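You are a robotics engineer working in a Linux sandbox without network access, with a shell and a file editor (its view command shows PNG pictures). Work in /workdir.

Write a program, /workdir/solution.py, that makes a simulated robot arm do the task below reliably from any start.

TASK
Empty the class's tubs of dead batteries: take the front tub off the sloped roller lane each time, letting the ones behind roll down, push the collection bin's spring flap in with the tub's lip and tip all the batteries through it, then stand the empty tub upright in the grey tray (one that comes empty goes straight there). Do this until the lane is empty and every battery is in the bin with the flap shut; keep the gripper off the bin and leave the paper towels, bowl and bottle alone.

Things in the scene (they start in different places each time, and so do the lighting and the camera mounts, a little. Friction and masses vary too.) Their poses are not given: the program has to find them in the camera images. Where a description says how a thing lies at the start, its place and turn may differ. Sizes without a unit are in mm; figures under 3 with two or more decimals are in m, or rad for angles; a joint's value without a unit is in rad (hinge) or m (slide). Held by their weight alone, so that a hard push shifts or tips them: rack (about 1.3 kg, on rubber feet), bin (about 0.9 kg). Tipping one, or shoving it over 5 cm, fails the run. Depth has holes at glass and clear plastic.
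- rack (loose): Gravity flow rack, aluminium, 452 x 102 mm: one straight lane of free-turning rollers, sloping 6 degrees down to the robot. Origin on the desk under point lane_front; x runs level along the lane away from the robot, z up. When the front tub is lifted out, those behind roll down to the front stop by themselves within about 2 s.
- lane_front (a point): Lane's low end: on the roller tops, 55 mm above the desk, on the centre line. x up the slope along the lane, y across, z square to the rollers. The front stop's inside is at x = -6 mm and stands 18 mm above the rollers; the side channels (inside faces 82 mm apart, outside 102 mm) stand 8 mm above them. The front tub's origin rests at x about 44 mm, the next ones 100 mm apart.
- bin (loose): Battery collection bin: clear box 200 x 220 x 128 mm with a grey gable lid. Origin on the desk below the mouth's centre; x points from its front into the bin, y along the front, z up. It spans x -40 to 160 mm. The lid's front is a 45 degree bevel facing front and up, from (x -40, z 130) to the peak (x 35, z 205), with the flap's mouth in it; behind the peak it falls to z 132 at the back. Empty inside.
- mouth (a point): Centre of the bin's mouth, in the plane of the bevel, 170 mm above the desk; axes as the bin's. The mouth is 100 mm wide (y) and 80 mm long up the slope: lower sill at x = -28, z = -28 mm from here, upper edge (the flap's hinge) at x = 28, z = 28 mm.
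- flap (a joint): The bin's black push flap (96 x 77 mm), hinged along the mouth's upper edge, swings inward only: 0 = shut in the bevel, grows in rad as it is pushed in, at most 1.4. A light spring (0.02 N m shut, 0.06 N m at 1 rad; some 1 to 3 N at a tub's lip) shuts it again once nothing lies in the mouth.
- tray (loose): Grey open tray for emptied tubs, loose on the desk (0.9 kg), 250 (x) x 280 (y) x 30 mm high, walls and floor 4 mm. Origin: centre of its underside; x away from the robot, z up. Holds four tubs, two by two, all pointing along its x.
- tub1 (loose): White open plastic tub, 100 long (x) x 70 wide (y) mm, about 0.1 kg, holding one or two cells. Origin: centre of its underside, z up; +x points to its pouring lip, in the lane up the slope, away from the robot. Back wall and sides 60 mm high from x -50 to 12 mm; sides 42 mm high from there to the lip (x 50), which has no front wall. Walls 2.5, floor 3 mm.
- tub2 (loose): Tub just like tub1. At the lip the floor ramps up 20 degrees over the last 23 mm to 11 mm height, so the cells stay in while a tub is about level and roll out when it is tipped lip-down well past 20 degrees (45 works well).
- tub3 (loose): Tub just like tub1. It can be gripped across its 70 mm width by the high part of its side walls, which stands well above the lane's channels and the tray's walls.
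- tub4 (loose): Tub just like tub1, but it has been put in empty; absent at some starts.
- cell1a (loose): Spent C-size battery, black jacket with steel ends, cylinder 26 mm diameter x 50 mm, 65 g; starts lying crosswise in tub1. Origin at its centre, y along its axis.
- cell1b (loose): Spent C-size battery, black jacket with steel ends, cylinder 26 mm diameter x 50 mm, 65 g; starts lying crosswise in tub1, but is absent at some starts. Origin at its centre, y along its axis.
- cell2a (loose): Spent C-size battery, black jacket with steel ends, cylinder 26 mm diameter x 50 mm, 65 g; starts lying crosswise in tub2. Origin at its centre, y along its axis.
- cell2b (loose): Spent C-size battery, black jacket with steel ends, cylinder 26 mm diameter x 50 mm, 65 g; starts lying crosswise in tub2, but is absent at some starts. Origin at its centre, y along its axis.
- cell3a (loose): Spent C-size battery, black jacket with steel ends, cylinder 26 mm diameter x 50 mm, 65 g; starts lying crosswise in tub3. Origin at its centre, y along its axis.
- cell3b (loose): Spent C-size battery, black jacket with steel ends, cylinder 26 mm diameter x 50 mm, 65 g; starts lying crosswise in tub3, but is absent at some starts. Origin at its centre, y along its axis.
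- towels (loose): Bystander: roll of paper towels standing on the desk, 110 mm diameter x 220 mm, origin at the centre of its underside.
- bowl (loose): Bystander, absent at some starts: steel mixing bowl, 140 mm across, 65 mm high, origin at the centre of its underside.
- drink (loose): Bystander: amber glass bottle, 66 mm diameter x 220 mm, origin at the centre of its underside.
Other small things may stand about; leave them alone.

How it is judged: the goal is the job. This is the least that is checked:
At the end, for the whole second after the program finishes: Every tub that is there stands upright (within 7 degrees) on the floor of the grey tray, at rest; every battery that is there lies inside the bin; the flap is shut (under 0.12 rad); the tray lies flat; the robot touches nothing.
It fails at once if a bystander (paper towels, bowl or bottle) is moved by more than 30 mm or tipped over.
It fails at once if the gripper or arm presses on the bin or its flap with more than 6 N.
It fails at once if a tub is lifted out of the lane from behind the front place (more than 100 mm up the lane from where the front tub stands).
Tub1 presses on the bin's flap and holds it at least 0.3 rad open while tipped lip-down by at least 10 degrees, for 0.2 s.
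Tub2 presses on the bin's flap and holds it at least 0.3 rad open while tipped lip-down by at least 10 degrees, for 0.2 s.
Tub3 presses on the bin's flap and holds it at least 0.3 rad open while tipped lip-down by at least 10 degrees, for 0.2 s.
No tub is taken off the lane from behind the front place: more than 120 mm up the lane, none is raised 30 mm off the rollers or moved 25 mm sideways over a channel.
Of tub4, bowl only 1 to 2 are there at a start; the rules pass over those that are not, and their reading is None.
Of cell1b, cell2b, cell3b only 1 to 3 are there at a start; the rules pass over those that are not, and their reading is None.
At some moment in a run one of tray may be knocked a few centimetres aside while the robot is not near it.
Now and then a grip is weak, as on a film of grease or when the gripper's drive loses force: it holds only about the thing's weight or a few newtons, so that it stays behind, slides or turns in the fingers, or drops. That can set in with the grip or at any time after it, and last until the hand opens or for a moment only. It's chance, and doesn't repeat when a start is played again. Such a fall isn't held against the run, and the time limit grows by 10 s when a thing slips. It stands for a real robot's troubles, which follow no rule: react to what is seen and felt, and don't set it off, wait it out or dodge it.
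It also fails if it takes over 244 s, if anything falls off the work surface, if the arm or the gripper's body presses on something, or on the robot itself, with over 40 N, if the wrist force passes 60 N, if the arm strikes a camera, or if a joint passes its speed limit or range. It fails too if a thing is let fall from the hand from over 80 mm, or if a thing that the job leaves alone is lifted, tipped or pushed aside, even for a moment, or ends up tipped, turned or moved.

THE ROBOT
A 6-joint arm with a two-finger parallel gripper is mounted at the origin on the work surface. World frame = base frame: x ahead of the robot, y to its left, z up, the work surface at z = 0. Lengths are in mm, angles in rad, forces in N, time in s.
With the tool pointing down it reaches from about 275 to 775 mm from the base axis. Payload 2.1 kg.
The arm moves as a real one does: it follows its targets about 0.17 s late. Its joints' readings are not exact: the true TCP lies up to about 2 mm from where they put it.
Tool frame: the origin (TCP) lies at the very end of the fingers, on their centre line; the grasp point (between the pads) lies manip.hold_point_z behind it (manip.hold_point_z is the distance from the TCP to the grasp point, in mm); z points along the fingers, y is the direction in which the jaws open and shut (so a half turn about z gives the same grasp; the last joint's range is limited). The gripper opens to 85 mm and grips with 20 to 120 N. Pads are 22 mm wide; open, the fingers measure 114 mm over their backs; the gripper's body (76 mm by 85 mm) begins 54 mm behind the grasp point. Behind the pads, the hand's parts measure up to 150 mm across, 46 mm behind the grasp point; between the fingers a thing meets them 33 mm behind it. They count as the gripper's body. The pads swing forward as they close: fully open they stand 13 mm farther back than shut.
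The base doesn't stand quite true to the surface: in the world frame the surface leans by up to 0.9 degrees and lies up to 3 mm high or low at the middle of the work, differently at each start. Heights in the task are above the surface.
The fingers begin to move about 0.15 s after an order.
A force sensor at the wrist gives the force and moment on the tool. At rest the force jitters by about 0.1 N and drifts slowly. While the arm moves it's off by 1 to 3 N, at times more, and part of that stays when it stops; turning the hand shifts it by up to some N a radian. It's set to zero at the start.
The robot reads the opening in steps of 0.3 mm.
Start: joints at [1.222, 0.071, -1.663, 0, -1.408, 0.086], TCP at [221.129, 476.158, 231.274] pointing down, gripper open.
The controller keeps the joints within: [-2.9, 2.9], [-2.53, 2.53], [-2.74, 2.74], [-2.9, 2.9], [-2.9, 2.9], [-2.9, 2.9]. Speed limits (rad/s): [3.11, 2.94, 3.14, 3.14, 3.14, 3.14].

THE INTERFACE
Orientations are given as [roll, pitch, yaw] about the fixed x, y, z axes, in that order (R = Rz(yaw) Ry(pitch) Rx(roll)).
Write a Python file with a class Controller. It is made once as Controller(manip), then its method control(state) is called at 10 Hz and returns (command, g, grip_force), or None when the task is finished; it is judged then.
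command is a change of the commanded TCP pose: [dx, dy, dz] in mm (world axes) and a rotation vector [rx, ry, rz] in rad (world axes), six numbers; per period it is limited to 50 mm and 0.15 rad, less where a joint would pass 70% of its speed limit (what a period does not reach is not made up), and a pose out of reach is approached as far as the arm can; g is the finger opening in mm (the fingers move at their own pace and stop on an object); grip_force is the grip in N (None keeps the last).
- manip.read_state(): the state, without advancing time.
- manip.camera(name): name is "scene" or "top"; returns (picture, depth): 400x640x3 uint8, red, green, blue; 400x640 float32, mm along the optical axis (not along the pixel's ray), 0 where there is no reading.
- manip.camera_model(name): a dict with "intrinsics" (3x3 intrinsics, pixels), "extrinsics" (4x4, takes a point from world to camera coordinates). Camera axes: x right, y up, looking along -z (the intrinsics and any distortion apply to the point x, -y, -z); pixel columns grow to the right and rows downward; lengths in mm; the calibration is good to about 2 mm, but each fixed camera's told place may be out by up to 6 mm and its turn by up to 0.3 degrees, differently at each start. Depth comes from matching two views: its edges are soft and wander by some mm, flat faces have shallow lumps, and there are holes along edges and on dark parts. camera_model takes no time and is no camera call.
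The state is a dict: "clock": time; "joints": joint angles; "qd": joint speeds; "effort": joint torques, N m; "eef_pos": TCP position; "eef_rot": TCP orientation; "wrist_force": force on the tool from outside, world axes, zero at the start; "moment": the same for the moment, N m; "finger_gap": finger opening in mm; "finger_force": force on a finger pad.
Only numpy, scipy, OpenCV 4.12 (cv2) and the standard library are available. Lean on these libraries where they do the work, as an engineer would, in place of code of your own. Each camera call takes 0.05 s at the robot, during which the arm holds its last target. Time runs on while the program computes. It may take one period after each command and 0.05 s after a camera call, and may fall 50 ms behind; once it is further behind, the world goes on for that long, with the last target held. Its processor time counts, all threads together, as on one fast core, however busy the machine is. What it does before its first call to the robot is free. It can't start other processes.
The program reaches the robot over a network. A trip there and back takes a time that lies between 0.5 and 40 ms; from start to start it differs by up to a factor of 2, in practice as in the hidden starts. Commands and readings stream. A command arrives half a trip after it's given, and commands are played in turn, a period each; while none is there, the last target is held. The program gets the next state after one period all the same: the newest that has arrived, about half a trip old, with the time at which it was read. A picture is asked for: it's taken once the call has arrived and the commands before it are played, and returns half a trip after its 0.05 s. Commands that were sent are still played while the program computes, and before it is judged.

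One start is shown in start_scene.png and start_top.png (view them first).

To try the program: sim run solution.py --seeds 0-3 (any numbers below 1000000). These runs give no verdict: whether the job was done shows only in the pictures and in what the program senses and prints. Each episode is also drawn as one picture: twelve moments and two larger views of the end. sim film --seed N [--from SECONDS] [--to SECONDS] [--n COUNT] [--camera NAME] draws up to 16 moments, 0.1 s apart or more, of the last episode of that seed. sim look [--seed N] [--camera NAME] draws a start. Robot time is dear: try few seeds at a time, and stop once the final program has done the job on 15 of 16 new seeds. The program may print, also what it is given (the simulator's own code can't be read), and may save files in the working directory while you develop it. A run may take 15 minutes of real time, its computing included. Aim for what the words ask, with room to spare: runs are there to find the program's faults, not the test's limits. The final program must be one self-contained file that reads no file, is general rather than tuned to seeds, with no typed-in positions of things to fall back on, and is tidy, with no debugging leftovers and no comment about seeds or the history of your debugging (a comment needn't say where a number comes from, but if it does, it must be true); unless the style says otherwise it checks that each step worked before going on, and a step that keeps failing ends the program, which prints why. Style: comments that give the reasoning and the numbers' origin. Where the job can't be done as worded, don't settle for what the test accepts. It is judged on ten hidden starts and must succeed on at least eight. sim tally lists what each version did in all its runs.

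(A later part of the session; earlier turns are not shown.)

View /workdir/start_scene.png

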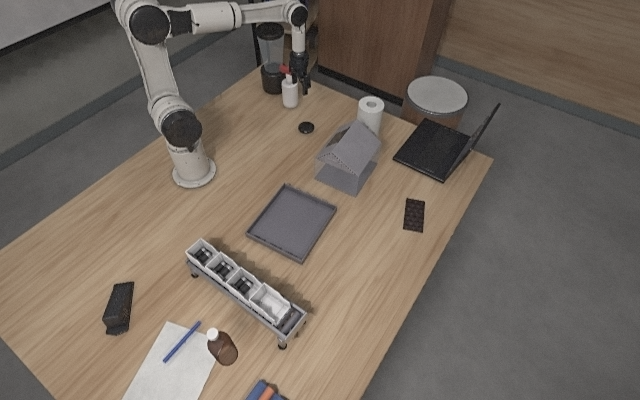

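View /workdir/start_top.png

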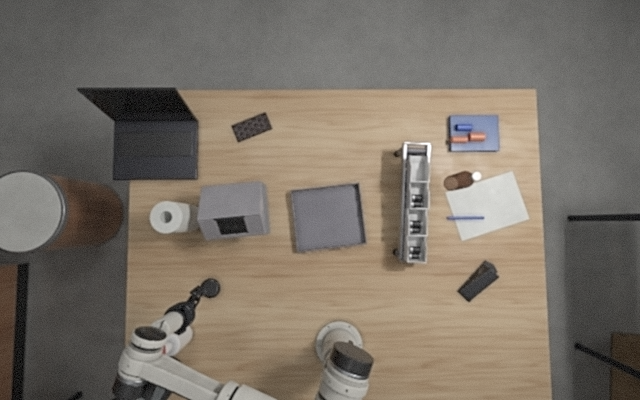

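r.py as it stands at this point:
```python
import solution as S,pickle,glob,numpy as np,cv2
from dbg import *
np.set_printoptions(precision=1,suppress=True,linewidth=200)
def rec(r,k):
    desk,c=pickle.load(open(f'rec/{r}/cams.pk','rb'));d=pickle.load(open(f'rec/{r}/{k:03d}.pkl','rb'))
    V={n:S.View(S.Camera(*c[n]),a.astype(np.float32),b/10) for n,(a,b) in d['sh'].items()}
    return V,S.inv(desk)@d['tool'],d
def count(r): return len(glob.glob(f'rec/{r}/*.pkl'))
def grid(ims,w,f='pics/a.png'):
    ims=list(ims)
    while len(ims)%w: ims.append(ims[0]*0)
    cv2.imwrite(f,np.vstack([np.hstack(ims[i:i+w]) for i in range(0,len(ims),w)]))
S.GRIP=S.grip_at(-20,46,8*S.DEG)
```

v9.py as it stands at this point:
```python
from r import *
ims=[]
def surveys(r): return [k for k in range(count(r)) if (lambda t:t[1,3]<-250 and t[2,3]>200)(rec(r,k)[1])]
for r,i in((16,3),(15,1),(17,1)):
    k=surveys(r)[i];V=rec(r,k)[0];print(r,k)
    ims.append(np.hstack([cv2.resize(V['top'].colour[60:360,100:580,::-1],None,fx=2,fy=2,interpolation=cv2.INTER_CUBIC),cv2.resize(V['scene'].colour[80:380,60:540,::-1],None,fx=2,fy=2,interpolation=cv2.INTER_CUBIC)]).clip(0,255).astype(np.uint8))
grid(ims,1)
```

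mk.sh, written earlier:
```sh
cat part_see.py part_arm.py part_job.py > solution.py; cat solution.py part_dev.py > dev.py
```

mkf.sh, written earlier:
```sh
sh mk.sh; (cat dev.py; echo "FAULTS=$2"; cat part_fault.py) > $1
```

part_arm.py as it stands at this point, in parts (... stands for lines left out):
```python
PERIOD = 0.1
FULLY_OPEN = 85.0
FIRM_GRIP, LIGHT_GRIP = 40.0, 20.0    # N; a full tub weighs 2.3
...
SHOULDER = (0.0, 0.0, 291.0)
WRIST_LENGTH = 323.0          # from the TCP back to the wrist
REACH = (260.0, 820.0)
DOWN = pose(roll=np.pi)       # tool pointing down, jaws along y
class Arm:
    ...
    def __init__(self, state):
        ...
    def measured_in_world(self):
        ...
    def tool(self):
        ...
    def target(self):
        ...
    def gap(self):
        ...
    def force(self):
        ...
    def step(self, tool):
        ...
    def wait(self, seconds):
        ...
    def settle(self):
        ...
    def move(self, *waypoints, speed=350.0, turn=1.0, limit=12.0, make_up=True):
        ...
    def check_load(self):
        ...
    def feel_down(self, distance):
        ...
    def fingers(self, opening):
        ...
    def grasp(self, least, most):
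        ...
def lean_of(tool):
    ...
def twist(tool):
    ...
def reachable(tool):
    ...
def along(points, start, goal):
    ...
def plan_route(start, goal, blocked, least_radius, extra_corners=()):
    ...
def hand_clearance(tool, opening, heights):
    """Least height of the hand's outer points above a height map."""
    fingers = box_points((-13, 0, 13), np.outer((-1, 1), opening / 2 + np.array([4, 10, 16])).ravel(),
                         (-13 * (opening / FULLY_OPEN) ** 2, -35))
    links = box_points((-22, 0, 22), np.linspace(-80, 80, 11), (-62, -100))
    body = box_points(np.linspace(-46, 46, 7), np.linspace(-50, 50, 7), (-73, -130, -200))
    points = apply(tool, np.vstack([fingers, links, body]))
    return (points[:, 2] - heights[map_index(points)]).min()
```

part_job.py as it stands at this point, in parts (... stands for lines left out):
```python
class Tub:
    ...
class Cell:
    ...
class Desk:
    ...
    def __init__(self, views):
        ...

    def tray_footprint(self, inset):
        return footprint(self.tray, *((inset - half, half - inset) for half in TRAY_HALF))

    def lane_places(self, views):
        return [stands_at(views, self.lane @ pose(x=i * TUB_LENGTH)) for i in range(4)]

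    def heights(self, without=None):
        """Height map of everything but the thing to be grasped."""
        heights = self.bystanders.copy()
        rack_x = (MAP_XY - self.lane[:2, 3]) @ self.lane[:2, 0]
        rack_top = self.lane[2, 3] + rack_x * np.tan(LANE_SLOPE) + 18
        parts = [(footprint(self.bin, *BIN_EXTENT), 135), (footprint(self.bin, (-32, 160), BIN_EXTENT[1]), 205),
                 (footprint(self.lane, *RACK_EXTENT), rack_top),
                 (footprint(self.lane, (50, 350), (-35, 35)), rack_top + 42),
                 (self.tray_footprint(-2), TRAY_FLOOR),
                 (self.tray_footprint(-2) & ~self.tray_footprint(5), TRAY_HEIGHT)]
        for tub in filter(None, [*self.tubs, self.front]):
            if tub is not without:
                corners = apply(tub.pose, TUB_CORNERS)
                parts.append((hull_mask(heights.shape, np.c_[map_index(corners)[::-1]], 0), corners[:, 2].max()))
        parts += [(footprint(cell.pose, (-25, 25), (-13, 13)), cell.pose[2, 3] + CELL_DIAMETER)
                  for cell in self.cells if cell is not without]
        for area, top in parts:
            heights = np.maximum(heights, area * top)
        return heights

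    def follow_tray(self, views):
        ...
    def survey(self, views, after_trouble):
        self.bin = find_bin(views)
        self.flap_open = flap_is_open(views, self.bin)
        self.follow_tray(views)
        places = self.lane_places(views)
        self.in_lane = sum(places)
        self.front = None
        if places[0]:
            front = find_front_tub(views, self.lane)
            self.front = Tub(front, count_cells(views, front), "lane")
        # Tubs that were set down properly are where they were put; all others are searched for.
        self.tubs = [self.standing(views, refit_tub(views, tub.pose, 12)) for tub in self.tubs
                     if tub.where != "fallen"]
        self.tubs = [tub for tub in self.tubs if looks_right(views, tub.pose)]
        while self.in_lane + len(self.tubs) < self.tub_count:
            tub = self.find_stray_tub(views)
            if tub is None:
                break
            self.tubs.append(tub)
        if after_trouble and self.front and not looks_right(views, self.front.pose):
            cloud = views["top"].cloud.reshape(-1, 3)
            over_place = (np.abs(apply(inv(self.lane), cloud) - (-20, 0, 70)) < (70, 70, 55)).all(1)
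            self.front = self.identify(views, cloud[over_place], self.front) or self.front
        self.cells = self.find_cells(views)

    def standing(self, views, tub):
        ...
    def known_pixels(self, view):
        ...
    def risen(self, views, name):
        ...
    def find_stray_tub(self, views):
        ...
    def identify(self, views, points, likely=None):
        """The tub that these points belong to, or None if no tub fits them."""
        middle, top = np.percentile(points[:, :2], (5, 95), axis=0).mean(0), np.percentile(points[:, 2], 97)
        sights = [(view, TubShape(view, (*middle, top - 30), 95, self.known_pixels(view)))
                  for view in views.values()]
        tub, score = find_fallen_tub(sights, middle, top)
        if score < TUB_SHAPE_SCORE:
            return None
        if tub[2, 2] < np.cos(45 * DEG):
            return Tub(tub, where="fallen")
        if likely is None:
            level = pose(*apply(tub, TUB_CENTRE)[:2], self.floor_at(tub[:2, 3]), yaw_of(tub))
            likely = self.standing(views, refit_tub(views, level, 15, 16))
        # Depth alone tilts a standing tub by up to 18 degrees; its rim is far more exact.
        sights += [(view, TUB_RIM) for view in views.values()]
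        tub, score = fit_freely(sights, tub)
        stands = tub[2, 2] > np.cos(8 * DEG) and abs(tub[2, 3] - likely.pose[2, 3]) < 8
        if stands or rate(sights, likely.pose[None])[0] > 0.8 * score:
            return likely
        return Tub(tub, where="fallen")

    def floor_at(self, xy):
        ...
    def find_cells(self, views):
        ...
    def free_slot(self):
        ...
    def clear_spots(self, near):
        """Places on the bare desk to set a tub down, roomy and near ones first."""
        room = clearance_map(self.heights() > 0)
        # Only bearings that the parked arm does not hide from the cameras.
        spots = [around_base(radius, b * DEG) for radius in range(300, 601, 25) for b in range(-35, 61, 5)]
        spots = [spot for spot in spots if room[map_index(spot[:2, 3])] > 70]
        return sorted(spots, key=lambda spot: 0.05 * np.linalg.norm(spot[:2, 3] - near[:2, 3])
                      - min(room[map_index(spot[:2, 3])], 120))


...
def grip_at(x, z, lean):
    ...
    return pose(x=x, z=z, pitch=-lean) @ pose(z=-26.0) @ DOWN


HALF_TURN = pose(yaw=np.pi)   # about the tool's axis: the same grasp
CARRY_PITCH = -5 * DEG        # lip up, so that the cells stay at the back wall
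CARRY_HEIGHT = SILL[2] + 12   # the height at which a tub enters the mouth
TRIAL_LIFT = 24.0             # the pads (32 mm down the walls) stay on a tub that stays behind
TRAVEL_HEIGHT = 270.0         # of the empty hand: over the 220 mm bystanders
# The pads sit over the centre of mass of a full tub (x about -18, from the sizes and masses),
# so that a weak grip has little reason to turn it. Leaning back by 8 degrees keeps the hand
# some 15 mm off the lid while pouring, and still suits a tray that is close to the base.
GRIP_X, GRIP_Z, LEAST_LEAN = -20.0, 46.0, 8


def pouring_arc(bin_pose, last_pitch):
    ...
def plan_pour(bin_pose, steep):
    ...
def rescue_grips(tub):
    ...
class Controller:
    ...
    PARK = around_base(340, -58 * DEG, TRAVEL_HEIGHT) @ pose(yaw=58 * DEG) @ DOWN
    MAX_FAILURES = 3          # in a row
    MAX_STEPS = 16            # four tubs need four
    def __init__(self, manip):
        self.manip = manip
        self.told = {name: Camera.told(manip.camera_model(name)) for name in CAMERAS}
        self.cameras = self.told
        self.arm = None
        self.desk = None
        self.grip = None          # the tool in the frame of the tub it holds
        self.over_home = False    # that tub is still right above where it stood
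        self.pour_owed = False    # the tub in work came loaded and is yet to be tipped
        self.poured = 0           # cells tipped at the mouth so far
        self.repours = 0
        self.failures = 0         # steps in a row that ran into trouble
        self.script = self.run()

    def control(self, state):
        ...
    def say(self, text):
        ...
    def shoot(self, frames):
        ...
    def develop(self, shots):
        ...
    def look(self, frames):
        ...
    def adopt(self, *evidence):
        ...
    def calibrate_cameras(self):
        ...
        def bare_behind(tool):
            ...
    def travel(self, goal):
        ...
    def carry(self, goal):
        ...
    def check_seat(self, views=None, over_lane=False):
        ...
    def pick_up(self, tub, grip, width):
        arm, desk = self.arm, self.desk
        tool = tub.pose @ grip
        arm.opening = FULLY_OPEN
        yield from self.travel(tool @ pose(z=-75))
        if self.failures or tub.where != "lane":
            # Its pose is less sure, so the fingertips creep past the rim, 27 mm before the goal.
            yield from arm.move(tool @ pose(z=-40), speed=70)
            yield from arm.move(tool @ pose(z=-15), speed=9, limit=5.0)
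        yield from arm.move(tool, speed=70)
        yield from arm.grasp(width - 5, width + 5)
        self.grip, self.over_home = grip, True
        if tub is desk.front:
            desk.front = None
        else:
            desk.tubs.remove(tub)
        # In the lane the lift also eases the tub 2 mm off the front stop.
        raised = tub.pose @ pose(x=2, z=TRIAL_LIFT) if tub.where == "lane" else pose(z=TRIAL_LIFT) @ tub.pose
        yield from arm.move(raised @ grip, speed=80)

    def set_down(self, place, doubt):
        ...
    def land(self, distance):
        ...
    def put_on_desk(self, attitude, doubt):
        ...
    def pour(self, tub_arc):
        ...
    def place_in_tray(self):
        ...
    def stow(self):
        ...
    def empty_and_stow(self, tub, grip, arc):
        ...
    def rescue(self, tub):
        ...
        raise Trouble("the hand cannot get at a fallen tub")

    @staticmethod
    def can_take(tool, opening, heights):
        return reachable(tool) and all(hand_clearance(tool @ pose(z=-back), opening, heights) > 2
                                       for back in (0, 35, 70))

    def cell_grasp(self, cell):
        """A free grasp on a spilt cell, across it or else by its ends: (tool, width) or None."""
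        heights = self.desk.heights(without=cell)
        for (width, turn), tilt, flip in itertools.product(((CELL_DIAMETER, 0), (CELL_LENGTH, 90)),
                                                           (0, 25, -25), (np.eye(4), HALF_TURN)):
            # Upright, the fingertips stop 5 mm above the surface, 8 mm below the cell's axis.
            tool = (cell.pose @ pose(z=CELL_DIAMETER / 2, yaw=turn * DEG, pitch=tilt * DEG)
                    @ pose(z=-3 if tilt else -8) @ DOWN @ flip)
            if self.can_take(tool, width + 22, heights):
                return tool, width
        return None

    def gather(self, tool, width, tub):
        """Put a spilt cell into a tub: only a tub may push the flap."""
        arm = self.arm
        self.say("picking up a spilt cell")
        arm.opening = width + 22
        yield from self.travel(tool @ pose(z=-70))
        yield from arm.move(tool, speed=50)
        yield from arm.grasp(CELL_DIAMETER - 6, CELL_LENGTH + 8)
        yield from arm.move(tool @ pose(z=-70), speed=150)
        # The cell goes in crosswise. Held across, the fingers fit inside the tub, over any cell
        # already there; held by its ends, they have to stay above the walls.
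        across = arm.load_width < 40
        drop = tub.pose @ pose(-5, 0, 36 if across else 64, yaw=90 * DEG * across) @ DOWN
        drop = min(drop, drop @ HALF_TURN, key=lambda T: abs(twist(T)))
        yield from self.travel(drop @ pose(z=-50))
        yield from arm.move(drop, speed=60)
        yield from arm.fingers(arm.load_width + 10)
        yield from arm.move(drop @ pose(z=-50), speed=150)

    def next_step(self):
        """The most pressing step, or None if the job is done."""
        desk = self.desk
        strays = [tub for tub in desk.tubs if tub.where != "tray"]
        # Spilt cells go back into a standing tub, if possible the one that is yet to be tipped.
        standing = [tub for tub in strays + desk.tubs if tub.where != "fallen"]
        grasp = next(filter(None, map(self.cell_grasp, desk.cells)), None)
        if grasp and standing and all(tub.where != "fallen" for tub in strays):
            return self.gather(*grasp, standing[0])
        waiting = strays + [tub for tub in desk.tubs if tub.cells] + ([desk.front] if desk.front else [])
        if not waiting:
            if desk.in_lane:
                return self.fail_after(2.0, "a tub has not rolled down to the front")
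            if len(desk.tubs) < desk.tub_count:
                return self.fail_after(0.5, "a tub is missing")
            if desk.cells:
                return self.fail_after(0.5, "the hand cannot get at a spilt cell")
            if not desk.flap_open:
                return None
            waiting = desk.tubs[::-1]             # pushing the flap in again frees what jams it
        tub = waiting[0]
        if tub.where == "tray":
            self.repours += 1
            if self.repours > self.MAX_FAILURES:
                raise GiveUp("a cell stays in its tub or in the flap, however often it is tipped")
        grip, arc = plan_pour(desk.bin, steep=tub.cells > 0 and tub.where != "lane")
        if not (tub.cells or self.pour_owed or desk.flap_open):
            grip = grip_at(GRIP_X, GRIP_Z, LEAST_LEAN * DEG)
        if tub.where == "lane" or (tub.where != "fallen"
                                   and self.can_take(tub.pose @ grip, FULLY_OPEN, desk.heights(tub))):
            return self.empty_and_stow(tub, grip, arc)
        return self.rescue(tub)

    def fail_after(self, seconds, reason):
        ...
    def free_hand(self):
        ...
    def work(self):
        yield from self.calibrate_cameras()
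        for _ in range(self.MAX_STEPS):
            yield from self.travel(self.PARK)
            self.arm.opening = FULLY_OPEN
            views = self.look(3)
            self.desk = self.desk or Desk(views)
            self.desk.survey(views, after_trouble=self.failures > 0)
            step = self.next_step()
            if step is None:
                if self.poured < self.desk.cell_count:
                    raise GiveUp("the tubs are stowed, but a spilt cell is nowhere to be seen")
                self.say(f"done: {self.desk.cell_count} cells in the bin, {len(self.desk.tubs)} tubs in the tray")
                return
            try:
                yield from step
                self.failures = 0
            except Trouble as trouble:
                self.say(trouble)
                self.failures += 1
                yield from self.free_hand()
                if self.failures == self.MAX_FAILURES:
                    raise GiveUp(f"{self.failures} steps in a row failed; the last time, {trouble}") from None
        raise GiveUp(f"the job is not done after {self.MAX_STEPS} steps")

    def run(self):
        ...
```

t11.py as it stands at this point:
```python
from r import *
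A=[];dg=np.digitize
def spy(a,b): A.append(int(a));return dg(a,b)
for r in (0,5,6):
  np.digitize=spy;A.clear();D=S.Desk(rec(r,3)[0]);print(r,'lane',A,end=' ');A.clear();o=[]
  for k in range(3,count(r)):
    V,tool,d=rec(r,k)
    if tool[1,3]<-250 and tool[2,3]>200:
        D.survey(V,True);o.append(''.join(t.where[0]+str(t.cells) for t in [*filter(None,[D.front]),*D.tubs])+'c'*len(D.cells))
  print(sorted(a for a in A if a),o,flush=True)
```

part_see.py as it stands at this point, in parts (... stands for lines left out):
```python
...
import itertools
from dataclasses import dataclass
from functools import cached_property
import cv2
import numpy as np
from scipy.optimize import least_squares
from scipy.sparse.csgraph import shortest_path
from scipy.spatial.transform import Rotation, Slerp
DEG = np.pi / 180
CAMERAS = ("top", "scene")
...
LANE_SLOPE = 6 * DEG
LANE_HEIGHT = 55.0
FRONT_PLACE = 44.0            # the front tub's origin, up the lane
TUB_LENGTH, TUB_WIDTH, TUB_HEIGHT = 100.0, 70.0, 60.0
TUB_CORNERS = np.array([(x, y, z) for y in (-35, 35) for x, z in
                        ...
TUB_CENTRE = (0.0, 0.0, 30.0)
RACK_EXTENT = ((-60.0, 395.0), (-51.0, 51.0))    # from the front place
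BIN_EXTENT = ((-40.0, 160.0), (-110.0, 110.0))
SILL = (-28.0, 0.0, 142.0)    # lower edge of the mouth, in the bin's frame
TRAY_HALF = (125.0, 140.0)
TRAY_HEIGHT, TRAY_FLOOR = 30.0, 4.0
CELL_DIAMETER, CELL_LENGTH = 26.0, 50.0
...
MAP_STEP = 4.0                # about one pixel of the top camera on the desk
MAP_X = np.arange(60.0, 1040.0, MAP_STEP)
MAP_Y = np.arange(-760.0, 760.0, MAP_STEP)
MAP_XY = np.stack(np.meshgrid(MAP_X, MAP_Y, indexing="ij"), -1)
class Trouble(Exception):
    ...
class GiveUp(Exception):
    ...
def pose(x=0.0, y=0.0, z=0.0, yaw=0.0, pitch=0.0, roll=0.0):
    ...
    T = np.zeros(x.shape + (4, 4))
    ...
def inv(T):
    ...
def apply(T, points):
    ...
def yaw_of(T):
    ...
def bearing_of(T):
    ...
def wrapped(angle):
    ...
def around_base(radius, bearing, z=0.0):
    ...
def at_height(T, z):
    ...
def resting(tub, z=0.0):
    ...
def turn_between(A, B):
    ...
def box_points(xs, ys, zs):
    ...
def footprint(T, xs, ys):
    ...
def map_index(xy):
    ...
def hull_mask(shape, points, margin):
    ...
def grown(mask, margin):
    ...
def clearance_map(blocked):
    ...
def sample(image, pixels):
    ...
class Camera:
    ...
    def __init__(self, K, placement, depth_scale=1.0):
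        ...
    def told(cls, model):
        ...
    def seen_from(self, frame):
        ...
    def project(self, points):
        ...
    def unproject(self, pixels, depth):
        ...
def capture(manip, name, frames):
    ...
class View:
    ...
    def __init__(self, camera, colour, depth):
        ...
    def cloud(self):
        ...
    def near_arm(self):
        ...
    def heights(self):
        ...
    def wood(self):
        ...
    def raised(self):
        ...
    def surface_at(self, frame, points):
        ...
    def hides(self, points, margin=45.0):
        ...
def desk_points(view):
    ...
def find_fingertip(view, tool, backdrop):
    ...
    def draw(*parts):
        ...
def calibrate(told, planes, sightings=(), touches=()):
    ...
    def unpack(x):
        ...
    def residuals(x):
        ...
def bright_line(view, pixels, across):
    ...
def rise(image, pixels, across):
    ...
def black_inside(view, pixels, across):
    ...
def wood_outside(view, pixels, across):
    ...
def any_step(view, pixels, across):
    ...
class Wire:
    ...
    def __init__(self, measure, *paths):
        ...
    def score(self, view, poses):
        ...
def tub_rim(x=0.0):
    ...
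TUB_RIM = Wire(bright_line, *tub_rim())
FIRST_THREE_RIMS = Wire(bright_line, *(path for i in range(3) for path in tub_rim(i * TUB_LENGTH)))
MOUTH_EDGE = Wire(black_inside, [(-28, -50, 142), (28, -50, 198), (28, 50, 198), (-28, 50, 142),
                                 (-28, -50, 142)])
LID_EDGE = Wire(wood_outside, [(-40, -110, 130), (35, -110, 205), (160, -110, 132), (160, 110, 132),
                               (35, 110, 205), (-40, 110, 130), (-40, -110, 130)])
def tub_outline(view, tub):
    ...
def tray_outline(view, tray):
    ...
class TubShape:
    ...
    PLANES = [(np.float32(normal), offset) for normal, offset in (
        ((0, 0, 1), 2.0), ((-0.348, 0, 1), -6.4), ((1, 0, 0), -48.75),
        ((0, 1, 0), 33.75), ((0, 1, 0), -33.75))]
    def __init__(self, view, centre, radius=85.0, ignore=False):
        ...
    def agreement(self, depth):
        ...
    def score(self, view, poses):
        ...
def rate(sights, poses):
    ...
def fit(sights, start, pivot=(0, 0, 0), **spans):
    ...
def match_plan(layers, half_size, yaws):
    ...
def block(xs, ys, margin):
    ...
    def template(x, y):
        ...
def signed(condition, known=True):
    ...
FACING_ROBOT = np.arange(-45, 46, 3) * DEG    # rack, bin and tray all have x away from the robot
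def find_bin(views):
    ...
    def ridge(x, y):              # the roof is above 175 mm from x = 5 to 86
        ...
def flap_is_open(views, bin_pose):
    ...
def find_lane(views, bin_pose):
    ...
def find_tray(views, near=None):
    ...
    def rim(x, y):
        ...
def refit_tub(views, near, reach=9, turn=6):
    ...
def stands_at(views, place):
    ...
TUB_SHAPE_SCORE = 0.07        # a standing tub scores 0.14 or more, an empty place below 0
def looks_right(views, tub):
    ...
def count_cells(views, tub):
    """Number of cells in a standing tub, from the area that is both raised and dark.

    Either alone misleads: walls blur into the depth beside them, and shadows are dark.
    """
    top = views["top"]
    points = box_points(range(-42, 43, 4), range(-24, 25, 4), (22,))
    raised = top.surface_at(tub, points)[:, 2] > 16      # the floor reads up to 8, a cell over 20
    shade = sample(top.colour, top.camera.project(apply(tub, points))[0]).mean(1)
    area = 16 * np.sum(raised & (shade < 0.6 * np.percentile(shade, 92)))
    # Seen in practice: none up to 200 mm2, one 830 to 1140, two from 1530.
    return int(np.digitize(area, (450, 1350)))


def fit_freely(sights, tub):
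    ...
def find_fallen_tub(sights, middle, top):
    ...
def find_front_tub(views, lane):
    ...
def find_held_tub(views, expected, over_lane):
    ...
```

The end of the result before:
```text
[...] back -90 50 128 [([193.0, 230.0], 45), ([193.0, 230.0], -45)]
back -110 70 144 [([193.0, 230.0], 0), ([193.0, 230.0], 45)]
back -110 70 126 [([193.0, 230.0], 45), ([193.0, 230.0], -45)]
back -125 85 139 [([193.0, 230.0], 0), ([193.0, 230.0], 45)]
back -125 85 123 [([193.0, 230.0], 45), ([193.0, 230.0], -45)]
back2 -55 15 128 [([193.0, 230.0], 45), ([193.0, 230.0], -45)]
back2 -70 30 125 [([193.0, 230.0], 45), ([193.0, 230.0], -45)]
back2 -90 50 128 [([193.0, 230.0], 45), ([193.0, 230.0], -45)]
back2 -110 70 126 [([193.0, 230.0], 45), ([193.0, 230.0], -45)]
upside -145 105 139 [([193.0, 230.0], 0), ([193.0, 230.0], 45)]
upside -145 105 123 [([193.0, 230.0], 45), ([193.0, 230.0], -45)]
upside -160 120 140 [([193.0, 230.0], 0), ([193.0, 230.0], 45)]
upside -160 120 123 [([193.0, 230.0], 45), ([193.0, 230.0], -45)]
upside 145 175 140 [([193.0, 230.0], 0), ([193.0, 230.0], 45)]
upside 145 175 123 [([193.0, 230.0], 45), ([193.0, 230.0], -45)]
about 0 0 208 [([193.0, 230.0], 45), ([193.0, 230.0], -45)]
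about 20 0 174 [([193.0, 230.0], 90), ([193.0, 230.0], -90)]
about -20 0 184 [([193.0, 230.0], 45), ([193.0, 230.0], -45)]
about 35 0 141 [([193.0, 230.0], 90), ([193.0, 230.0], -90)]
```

```bash
cd /workdir; sh mkf.sh fa.py "{0:('carry',.8)}"; sh mkf.sh fb.py "{0:('tumble',0,-60,0,25,False)}"; sh mkf.sh fc.py "{1:('carry',.7)}"
(sim run fa.py --seeds 13-13 > oa.txt 2>&1 &  sim run fb.py --seeds 14-14 > ob.txt 2>&1 & sim run fc.py --seeds 15-15 > oc.txt 2>&1; wait); cat oa.txt ob.txt oc.txt
```

```text
seed 13: stopped at 216.97 s: the force at the wrist passed 60 N (216.97 s, 16.5 s of it while the program computed)
  peaks (forces smoothed over 0.04 s; joint_speed as a share of its limit): {'wrist_N': 61.41, 'joint_speed': 0.7}
  printed:
    /workdir/rec/18
       survey 4 lane tray [438, 36, 0, 4] [] [] 
      18.5 s  taking a tub from the lane; cells in it: 2
    INJECT 26.0 [ 368. -328.  150.]
      26.8 s  the load slipped out of the fingers
       survey 3 lane tray [438, 36, 0, 4] [('fallen', 0, [399, -245, 38, -1, 92])] [[517, -173, 0, -96, 0], [464, -175, 0, -116, 0]] 
      29.4 s  rescuing a tub that lies awkwardly
       survey 3 lane tray [453, -3, 0, 4] [('desk', 0, [215, 209, 0, 52, 0])] [[517, -176, 0, -99, 0], [466, -180, 0, -118, 0]] 
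      52.8 s  rescuing a tub that lies awkwardly
       survey 3 lane tray [453, -3, 0, 4] [('desk', 0, [214, 211, 0, 46, 0])] [[517, -175, 0, -100, 0], [463, -179, 0, -121, 0]] 
      75.8 s  rescuing a tub that lies awkwardly
       survey 3 lane tray [453, -3, 0, 4] [('desk', 0, [213, 212, 0, 46, 0])] [[518, -174, 0, -97, 0], [463, -180, 0, -119, 0]] 
      98.6 s  rescuing a tub that lies awkwardly
     110.9 s  the load slipped out of the fingers
       survey 3 lane tray [453, -3, 0, 4] [('fallen', 0, [198, 197, 19, -135, 21])] [[516, -173, 0, -106, 0], [462, -180, 0, -132, 0]] 
     114.5 s  rescuing a tub that lies awkwardly
     132.0 s  the hand bumped into something
     135.9 s  the hand bumped into something
     139.9 s  the hand bumped into something
       survey 3 lane tray [453, -3, 0, 4] [('desk', 0, [214, 200, 0, -89, 0])] [[516, -175, 0, -107, 0], [462, -180, 0, 59, 0]] 
     145.7 s  taking a tub from the desk; cells in it: 0
       survey 3 lane tray [453, -3, 0, 4] [('tray', 0, [63, 58, 4, 0, 0])] [[519, -177, 0, -104, 0], [463, -180, 0, -126, 0]] 
     181.5 s  taking a tub from the lane; cells in it: 2
       survey 2 lane tray [453, -3, 0, 4] [('tray', 0, [63, 58, 4, 0, 0]), ('tray', 0, [62, -58, 4, 0, 0])] [[516, -173, 0, -92, 0], [461, -181, 0, -124, 0]] 
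     211.9 s  picking up a spilt cell
seed 13 drawn, picture: /workdir/pics/film_33_13.png
1 run
seed 14: ran (160.34 s, 9.86 s of it while the program computed)
  peaks (forces smoothed over 0.04 s; joint_speed as a share of its limit): {'wrist_N': 26.2, 'joint_speed': 0.68}
  printed:
    /workdir/rec/20
       survey 4 lane tray [492, 365, 0, -5] [] [] 
      18.7 s  taking a tub from the lane; cells in it: 1
      41.9 s  the arm cannot reach the pose
       survey 3 lane tray [490, 355, 0, -6] [('desk', 0, [324, -28, 0, -4, 0])] [] 
      56.9 s  taking a tub from the desk; cells in it: 0
       survey 3 lane tray [489, 355, 0, -6] [('tray', 0, [61, 57, 4, -1, 0])] [] 
      81.6 s  taking a tub from the lane; cells in it: 1
       survey 2 lane tray [489, 355, 0, -6] [('tray', 0, [61, 57, 4, -1, 0]), ('tray', 0, [61, -57, 4, 0, 0])] [] 
     110.1 s  taking a tub from the lane; cells in it: 1
       survey 1 lane tray [488, 355, 0, -6] [('tray', 0, [62, 56, 4, -3, 0]), ('tray', 0, [62, -57, 4, -1, 0]), ('tray', 0, [-62, 59, 4, 0, 0])] [] 
     138.6 s  taking a tub from the lane; cells in it: 0
       survey 0 None tray [487, 356, 0, -7] [('tray', 0, [63, 57, 4, -2, 0]), ('tray', 0, [64, -57, 4, 0, 0]), ('tray', 0, [-61, 57, 4, 1, 0]), ('tray', 0, [-61, -59, 4, 1, 0])] [] 
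     156.6 s  done: 3 cells in the bin, 4 tubs in the tray
    ratios [0.93, 0.96, 0.98, 0.93, 0.92, 1.0, 0.99, 1.0, 0.94, 1.0, 1.0, 0.99, 1.0, 0.99] q3min -2.74
seed 14 drawn, picture: /workdir/pics/film_34_14.png
1 run
seed 15: ran (87.76 s, 7.96 s of it while the program computed)
  peaks (forces smoothed over 0.04 s; joint_speed as a share of its limit): {'wrist_N': 21.75, 'joint_speed': 0.56}
  printed:
    /workdir/rec/19
       survey 4 lane tray [562, 338, 0, 5] [] [] 
      18.5 s  taking a tub from the lane; cells in it: 1
       survey 3 lane tray [489, 328, 0, 4] [('tray', 0, [61, 58, 4, 0, 0])] [] 
      49.8 s  taking a tub from the lane; cells in it: 1
    INJECT 56.6 [ 455. -218.  131.]
      57.4 s  the load slipped out of the fingers
       survey 3 fallen tray [489, 328, 0, 4] [('tray', 0, [61, 59, 4, 0, 0])] [] 
      60.3 s  rescuing a tub that lies awkwardly
      71.5 s  the fingers closed to 55 mm
       survey 3 fallen tray [490, 328, 0, 4] [('tray', 0, [61, 58, 4, 0, 0])] [] 
      74.5 s  rescuing a tub that lies awkwardly
      85.4 s  the fingers closed to 55 mm
      86.4 s  giving up: 3 steps in a row failed; the last time, the fingers closed to 55 mm
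    ratios [0.91, 1.01, 0.92, 1.01, 0.95] q3min -2.4
seed 15 drawn, picture: /workdir/pics/film_35_15.png
1 run
```

```bash
cd /workdir; cat > v9.py <<'E'
from r import *
ims=[]
def surveys(r): return [k for k in range(count(r)) if (lambda t:t[1,3]<-250 and t[2,3]>200)(rec(r,k)[1])]
D=S.Desk(rec(18,3)[0]);ks=surveys(18)
for k in ks[:2]+ks[-3:]: V=rec(18,k)[0];D.survey(V,False)
C=S.Controller.__new__(S.Controller);C.desk=D
for c in D.cells:
    g=C.cell_grasp(c);print(c.pose[:3,3],S.yaw_of(c.pose)/S.DEG,g)
w=type('W',(),{'points':S.box_points(range(-25,26,5),(-13,13),(13,))})
ims+=[overlay(S,v,[(w,c.pose) for c in D.cells],[490,-175,10],30,8) for v in V.values()]
D=S.Desk(rec(19,3)[0])
for k in surveys(19)[:3]: V=rec(19,k)[0];D.survey(V,True)
print(S.inv(D.lane)@D.front.pose)
ims+=[overlay(S,v,[(S.TUB_RIM,D.front.pose)],D.lane[:3,3]+[0,0,40],30,8) for v in V.values()]
grid(ims,4)
E
python3 v9.py; sim film --seed 13 --from 215.5 --to 217 --n 6 --camera scene
```

View /workdir/pics/a.png

```text
[ 516.2 -173.2    0. ] -92.16125057018348 (array([[   1. ,   -0. ,   -0. ,  516.2],
       [  -0. ,   -1. ,   -0. , -173.2],
       [   0. ,    0. ,   -1. ,    5. ],
       [   0. ,    0. ,    0. ,    1. ]]), 50.0)
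[ 461.1 -181.2    0. ] -123.98186485987765 (array([[  -0.6,   -0.8,   -0. ,  461.1],
       [  -0.8,    0.6,    0. , -181.2],
       [   0. ,    0. ,   -1. ,    5. ],
       [   0. ,    0. ,    0. ,    1. ]]), 26.0)
[[ 0.9  0.2  0.3 42.3]
 [-0.2  1.   0.1  2.4]
 [-0.2 -0.1  1.  29.9]
 [ 0.   0.   0.   1. ]]
picture: /workdir/pics/part_2_13.png
```

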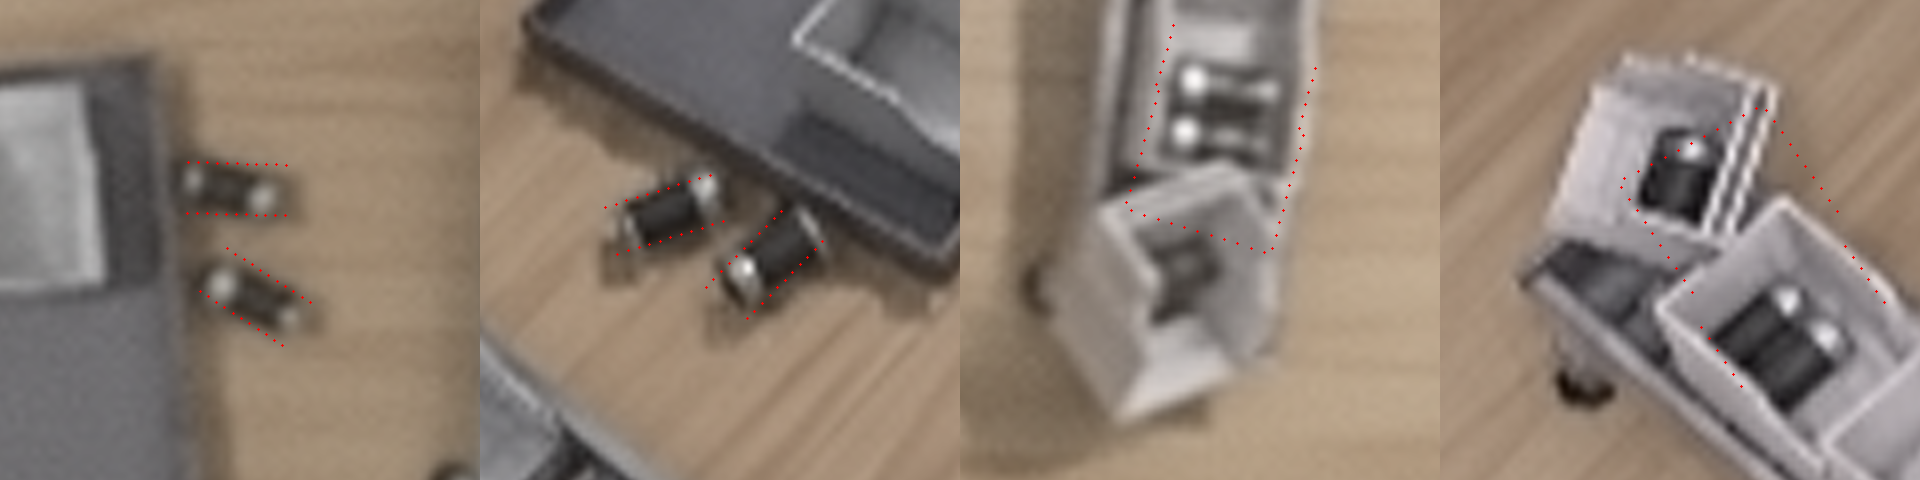

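```bash
cd /workdir; python3 - <<'E'
def rep(s,a,b):
    assert s.count(a)==1,(a,s.count(a)); return s.replace(a,b)
s=open('part_arm.py').read()
a=s.index("    fingers = box_points");b=s.index("    links = box_points")
s=s[:a]+'''    # Pads are 22 mm wide and the fingers 14.5 mm thick; each part gets about 2 mm to spare.
    across = opening / 2 + np.arange(-2, 17, 3)
    fingers = box_points(np.linspace(-13, 13, 8), np.r_[across, -across],
                         (-13 * (opening / FULLY_OPEN) ** 2, -35))
'''+s[b:]
open('part_arm.py','w').write(s)
s=open('part_job.py').read()
s=rep(s,'''        sights = [(view, TubShape(view, (*middle, top - 30), 95, self.known_pixels(view)))
                  for view in views.values()]
''','''        # Rack, bin and the tubs farther up the lane must not be taken for parts of this one.
        others = self.heights(without=self.front, queue_from=10)
        sights = []
        for view in views.values():
            ignore = self.known_pixels(view) | (view.cloud[..., 2] < others[map_index(view.cloud)] + 4)
            sights.append((view, TubShape(view, (*middle, top - 30), 95, ignore)))
''')
s=rep(s,'''    def heights(self, without=None):
        """Height map of everything but the thing to be grasped."""''','''    def heights(self, without=None, queue_from=50):
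        """Height map of everything but one thing. The lane counts as full from `queue_from` on."""''')
s=rep(s,"(50, 350), (-35, 35)","(queue_from, 350), (-41, 41)")
s=rep(s,"- (-20, 0, 70)) < (70, 70, 55)).all(1)","- (-30, 0, 75)) < (55, 70, 50)).all(1)")
s=rep(s,"for radius in range(300, 601, 25)","for radius in range(340, 601, 20)")
s=rep(s,"        # Only bearings that the parked arm does not hide from the cameras.\n","        # Far enough out to be grasped again, and not hidden by the parked arm.\n")
a=s.index("    def cell_grasp");b=s.index("    def gather")
s=s[:a]+'''    def cell_grasp(self):
        """A free grasp on a spilt cell, across it or else by its ends: (tool, opening) or None."""
        cells = [(cell, self.desk.heights(without=cell)) for cell in self.desk.cells]
        for (width, turn), tilt, (cell, heights), flip in itertools.product(
                ((CELL_DIAMETER, 0), (CELL_LENGTH, 90)), (0, 25, -25), cells, (np.eye(4), HALF_TURN)):
            # The fingertips stop about 5 mm above the surface.
            tool = (cell.pose @ pose(z=CELL_DIAMETER / 2, yaw=turn * DEG, pitch=tilt * DEG)
                    @ pose(z=-3 if tilt else -8) @ DOWN @ flip)
            for opening in (width + 22, width + 12):
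                if self.can_take(tool, opening, heights):
                    return tool, opening
        return None

'''+s[b:]
s=rep(s,"def gather(self, tool, width, tub)","def gather(self, tool, opening, tub)")
s=rep(s,"arm.opening = width + 22\n","arm.opening = opening\n")
s=rep(s,"        yield from arm.move(tool, speed=50)\n","        yield from arm.move(tool @ pose(z=-32), speed=70)\n        yield from arm.move(tool, **CREEP)\n")
s=rep(s,"speed=9, limit=5.0)","**CREEP)")
s=rep(s,"next(filter(None, map(self.cell_grasp, desk.cells)), None)","self.cell_grasp()")
s=rep(s,"TRAVEL_HEIGHT = 270.0",'CREEP = {"speed": 9.0, "limit": 5.0}    # slow enough to stop on something rigid within 60 N\nTRAVEL_HEIGHT = 270.0')
open('part_job.py','w').write(s)
E
sh mk.sh; python3 v9.py; sed -i 's/for r in (0,5,6)/for r in (5,7,13,16,17,18)/' t11.py; python3 t11.py
```

View /workdir/pics/a.png

```text
5 lane [1824, 1712, 1728, 0] [16, 16, 16, 16, 16, 16, 16, 1664, 1792, 1824] ['l2', 'l2t0', 'l2t0t0', 'l0t0t0t0', 't0t0t0f0']
7 lane [976, 1536, 1616, 176] [16, 32, 976, 1072, 1616, 1616, 1632, 1680] ['l1', 'l2d1', 'l2t0', 'l2t0d0', 'l2t0t0', 'l0t0t0t0', 't0t0t0t0']
13 lane [2144, 2016, 2016, 0] [16, 16, 32, 48, 2032, 2064, 2064, 2080, 2080, 2080, 2096, 2112, 2128, 2144] ['l2', 'l2d0', 'l2d0', 'l2d0', 'l2d0', 'l2d0', 'l2d0', 'l2d0', 'l2d0', 'l2d0']
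16 lane [1392, 688, 688, 16] [32, 544, 560, 576, 608, 608, 1392] ['l2', 'l1d0', 'l1t0', 'l1t0d0', 'l1t0d0', 'l1t0t0', 'l0t0t0t0', 't0t0t0t0']
17 lane [1744, 1744, 1776, 0] [1712, 1744] ['l2', 'l2f0c']
18 lane [1712, 1776, 1728, 0] [1664, 1664, 1712, 1712, 1728, 1728, 1744, 1744, 1744] ['l2', 'l2f0cc', 'l2d0cc', 'l2d0cc', 'l2d0cc', 'l2d0cc', 'l2d0cc', 'l2t0cc', 'l2t0t0cc']
Traceback (most recent call last):
  File "/workdir/v9.py", line 8, in <module>
    g=C.cell_grasp(c);print(c.pose[:3,3],S.yaw_of(c.pose)/S.DEG,g)
TypeError: Controller.cell_grasp() takes 1 positional argument but 2 were given
```

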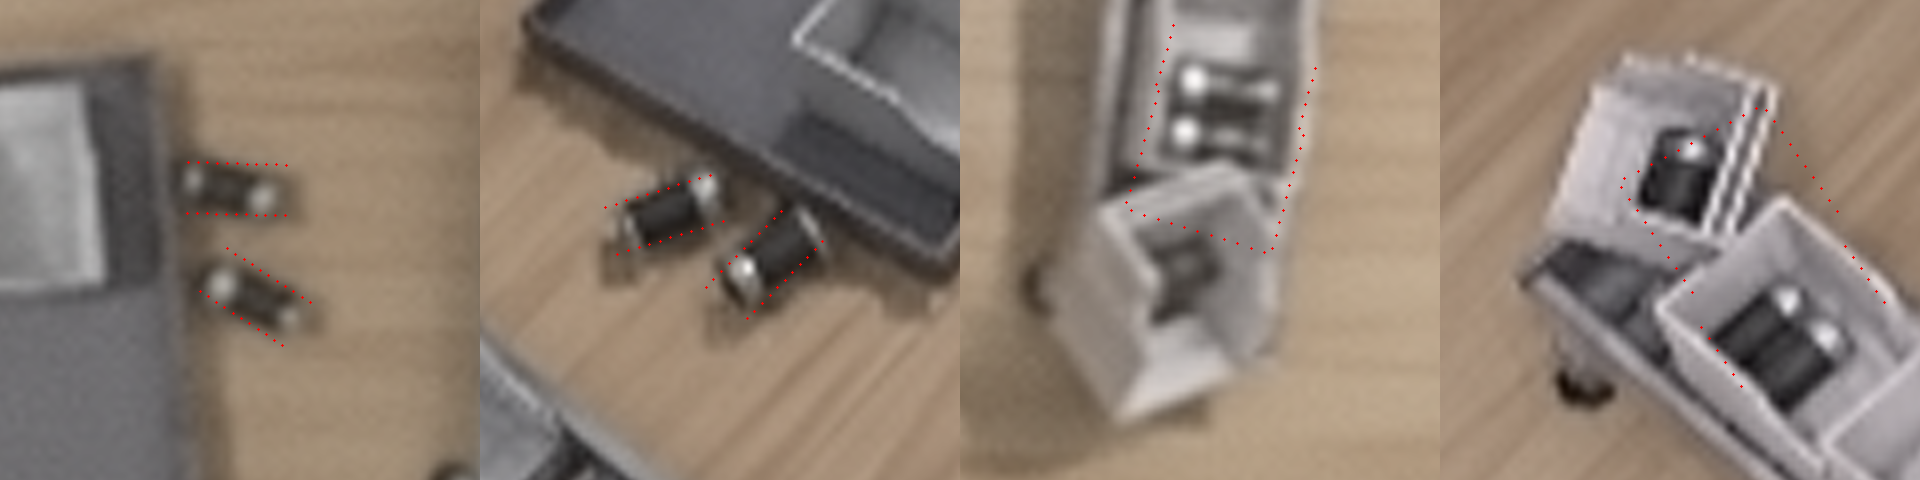

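```bash
cd /workdir; python3 - <<'E'
def rep(s,a,b):
    assert s.count(a)==1,(a,s.count(a)); return s.replace(a,b)
s=open('part_see.py').read()
s=rep(s,'''from the area that is both raised and dark.

    Either alone misleads: walls blur into the depth beside them, and shadows are dark.
''','''from the area that stands above its floor.

    Walls blur into the depth beside them, so near a wall only what is also dark counts.
''')
s=rep(s,"    area = 16 * np.sum(raised & (shade < 0.6 * np.percentile(shade, 92)))","    mid_tub = (np.abs(points[:, 0]) < 36) & (np.abs(points[:, 1]) <= 12)\n    area = 16 * np.sum(raised & (mid_tub | (shade < 0.6 * np.percentile(shade, 92))))")
open('part_see.py','w').write(s)
s=open('part_job.py').read()
s=rep(s,"if self.poured < self.desk.cell_count:","if self.had_trouble and self.poured < self.desk.cell_count:")
s=rep(s,'''f"done: {self.desk.cell_count} cells in the bin, {len(self.desk.tubs)} tubs in the tray"''','''f"done: lane empty, {len(self.desk.tubs)} empty tubs in the tray, flap shut"''')
s=rep(s,"                self.failures += 1\n","                self.failures += 1\n                self.had_trouble = True\n")
s=rep(s,"        self.script = self.run()","        self.had_trouble = False\n        self.script = self.run()")
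open('part_job.py','w').write(s)
E
sh mk.sh; cat > t13.py <<'E'
from r import *
A=[];dg=np.digitize
def spy(a,b): A.append(int(a));return dg(a,b)
np.digitize=spy
for r in range(21):
  try: D=S.Desk(rec(r,3)[0])
  except Exception as e: print(r,e);continue
  L=list(A);A.clear();E=[]
  for k in range(3,count(r)):
    V,tool,d=rec(r,k)
    if tool[1,3]<-250 and tool[2,3]>200:
        if S.stands_at(V,D.lane): S.count_cells(V,S.refit_tub(V,D.lane))
        last=V
  F=list(A);A.clear();D.follow_tray(last)
  for sl in((60,58),(60,-58),(-60,58),(-60,-58)):
    T=S.refit_tub(last,D.tray@S.pose(*sl,4),12)
    if S.looks_right(last,T): S.count_cells(last,T)
  print(r,L,F,A);A.clear()
E
python3 t13.py; sed -i 's/g=C.cell_grasp(c)/g=C.cell_grasp()/' v9.py; python3 v9.py
```

View /workdir/pics/a.png

```text
0 [1344, 976, 1904, 32] [1344, 1312, 2080, 464] [0, 0, 80, 0]
1 [912, 944, 2128, 32] [912, 1104, 2224, 192] [0, 0, 0, 0]
2 [848, 2064, 2016, 128] [848, 1856, 1904, 32] [0, 0, 0, 0]
3 [1856, 1600, 1824, 0] [1856, 1904, 1696, 0] [0, 0, 0, 0]
4 [2304, 1984, 2096] [2304, 2256, 2192] [0, 0, 0]
5 [1936, 1872, 1856, 0] [1936, 1984, 1776, 48] [0, 0, 0, 0]
6 [1808, 1888, 1776, 336] [1808, 1968, 1984, 0] [64, 128, 160, 64]
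7 [1104, 1904, 1840, 192] [1104, 2016, 1952, 1936, 1920, 176] [0, 0, 0, 16]
8 [1808, 1680, 880, 0] [1808] []
9 [1952, 976, 1040, 0] [1952, 832, 848, 848, 848, 848, 896, 880, 928] [2176]
10 [1808, 1680, 880, 0] [1808, 1616, 1648, 800, 1984] [16, 0]
11 [2160, 2160, 2144, 48] [2160] []
12 [1952, 944, 992, 0] [1952, 832, 848, 928, 0] [0, 0, 32, 32]
13 [2256, 2112, 2080, 80] [2256, 2096, 2160, 2176, 2128, 2160, 2144, 2176, 2128, 2176] []
14 [960, 1024, 2080, 64] [960, 1008, 1008, 1136, 2176, 192, 144] [0, 0]
15 [880, 976, 2064, 176] [880, 928, 960, 1920, 176, 256] [0, 0, 0, 80]
16 [1648, 768, 784, 80] [1648, 672, 688, 608, 624, 640, 0] [0, 0, 0, 0]
17 [1904, 1888, 1952, 48] [1904, 1872] []
18 [1872, 1920, 1888, 80] [1872, 1936, 1856, 1840, 1888, 1888, 1872, 1952, 1920] [0, 0]
19 [1552, 1760, 1776, 16] [1552, 1664, 2528, 2624] [0]
20 [816, 1632, 1648, 32] [816, 1904, 1856, 1744, 32] [0, 0, 0, 0]
[ 516.2 -173.2    0. ] -92.16125057018348 (array([[  -0.6,   -0.8,   -0. ,  461.1],
       [  -0.8,    0.6,    0. , -181.2],
       [   0. ,    0. ,   -1. ,    5. ],
       [   0. ,    0. ,    0. ,    1. ]]), 48.0)
[ 461.1 -181.2    0. ] -123.98186485987765 (array([[  -0.6,   -0.8,   -0. ,  461.1],
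       [  -0.8,    0.6,    0. , -181.2],
       [   0. ,    0. ,   -1. ,    5. ],
       [   0. ,    0. ,    0. ,    1. ]]), 48.0)
[[ -0.9   0.4   0.1 -24.9]
 [ -0.4  -0.9  -0.3  23.7]
 [ -0.1  -0.3   1.   31.5]
 [  0.    0.    0.    1. ]]
```

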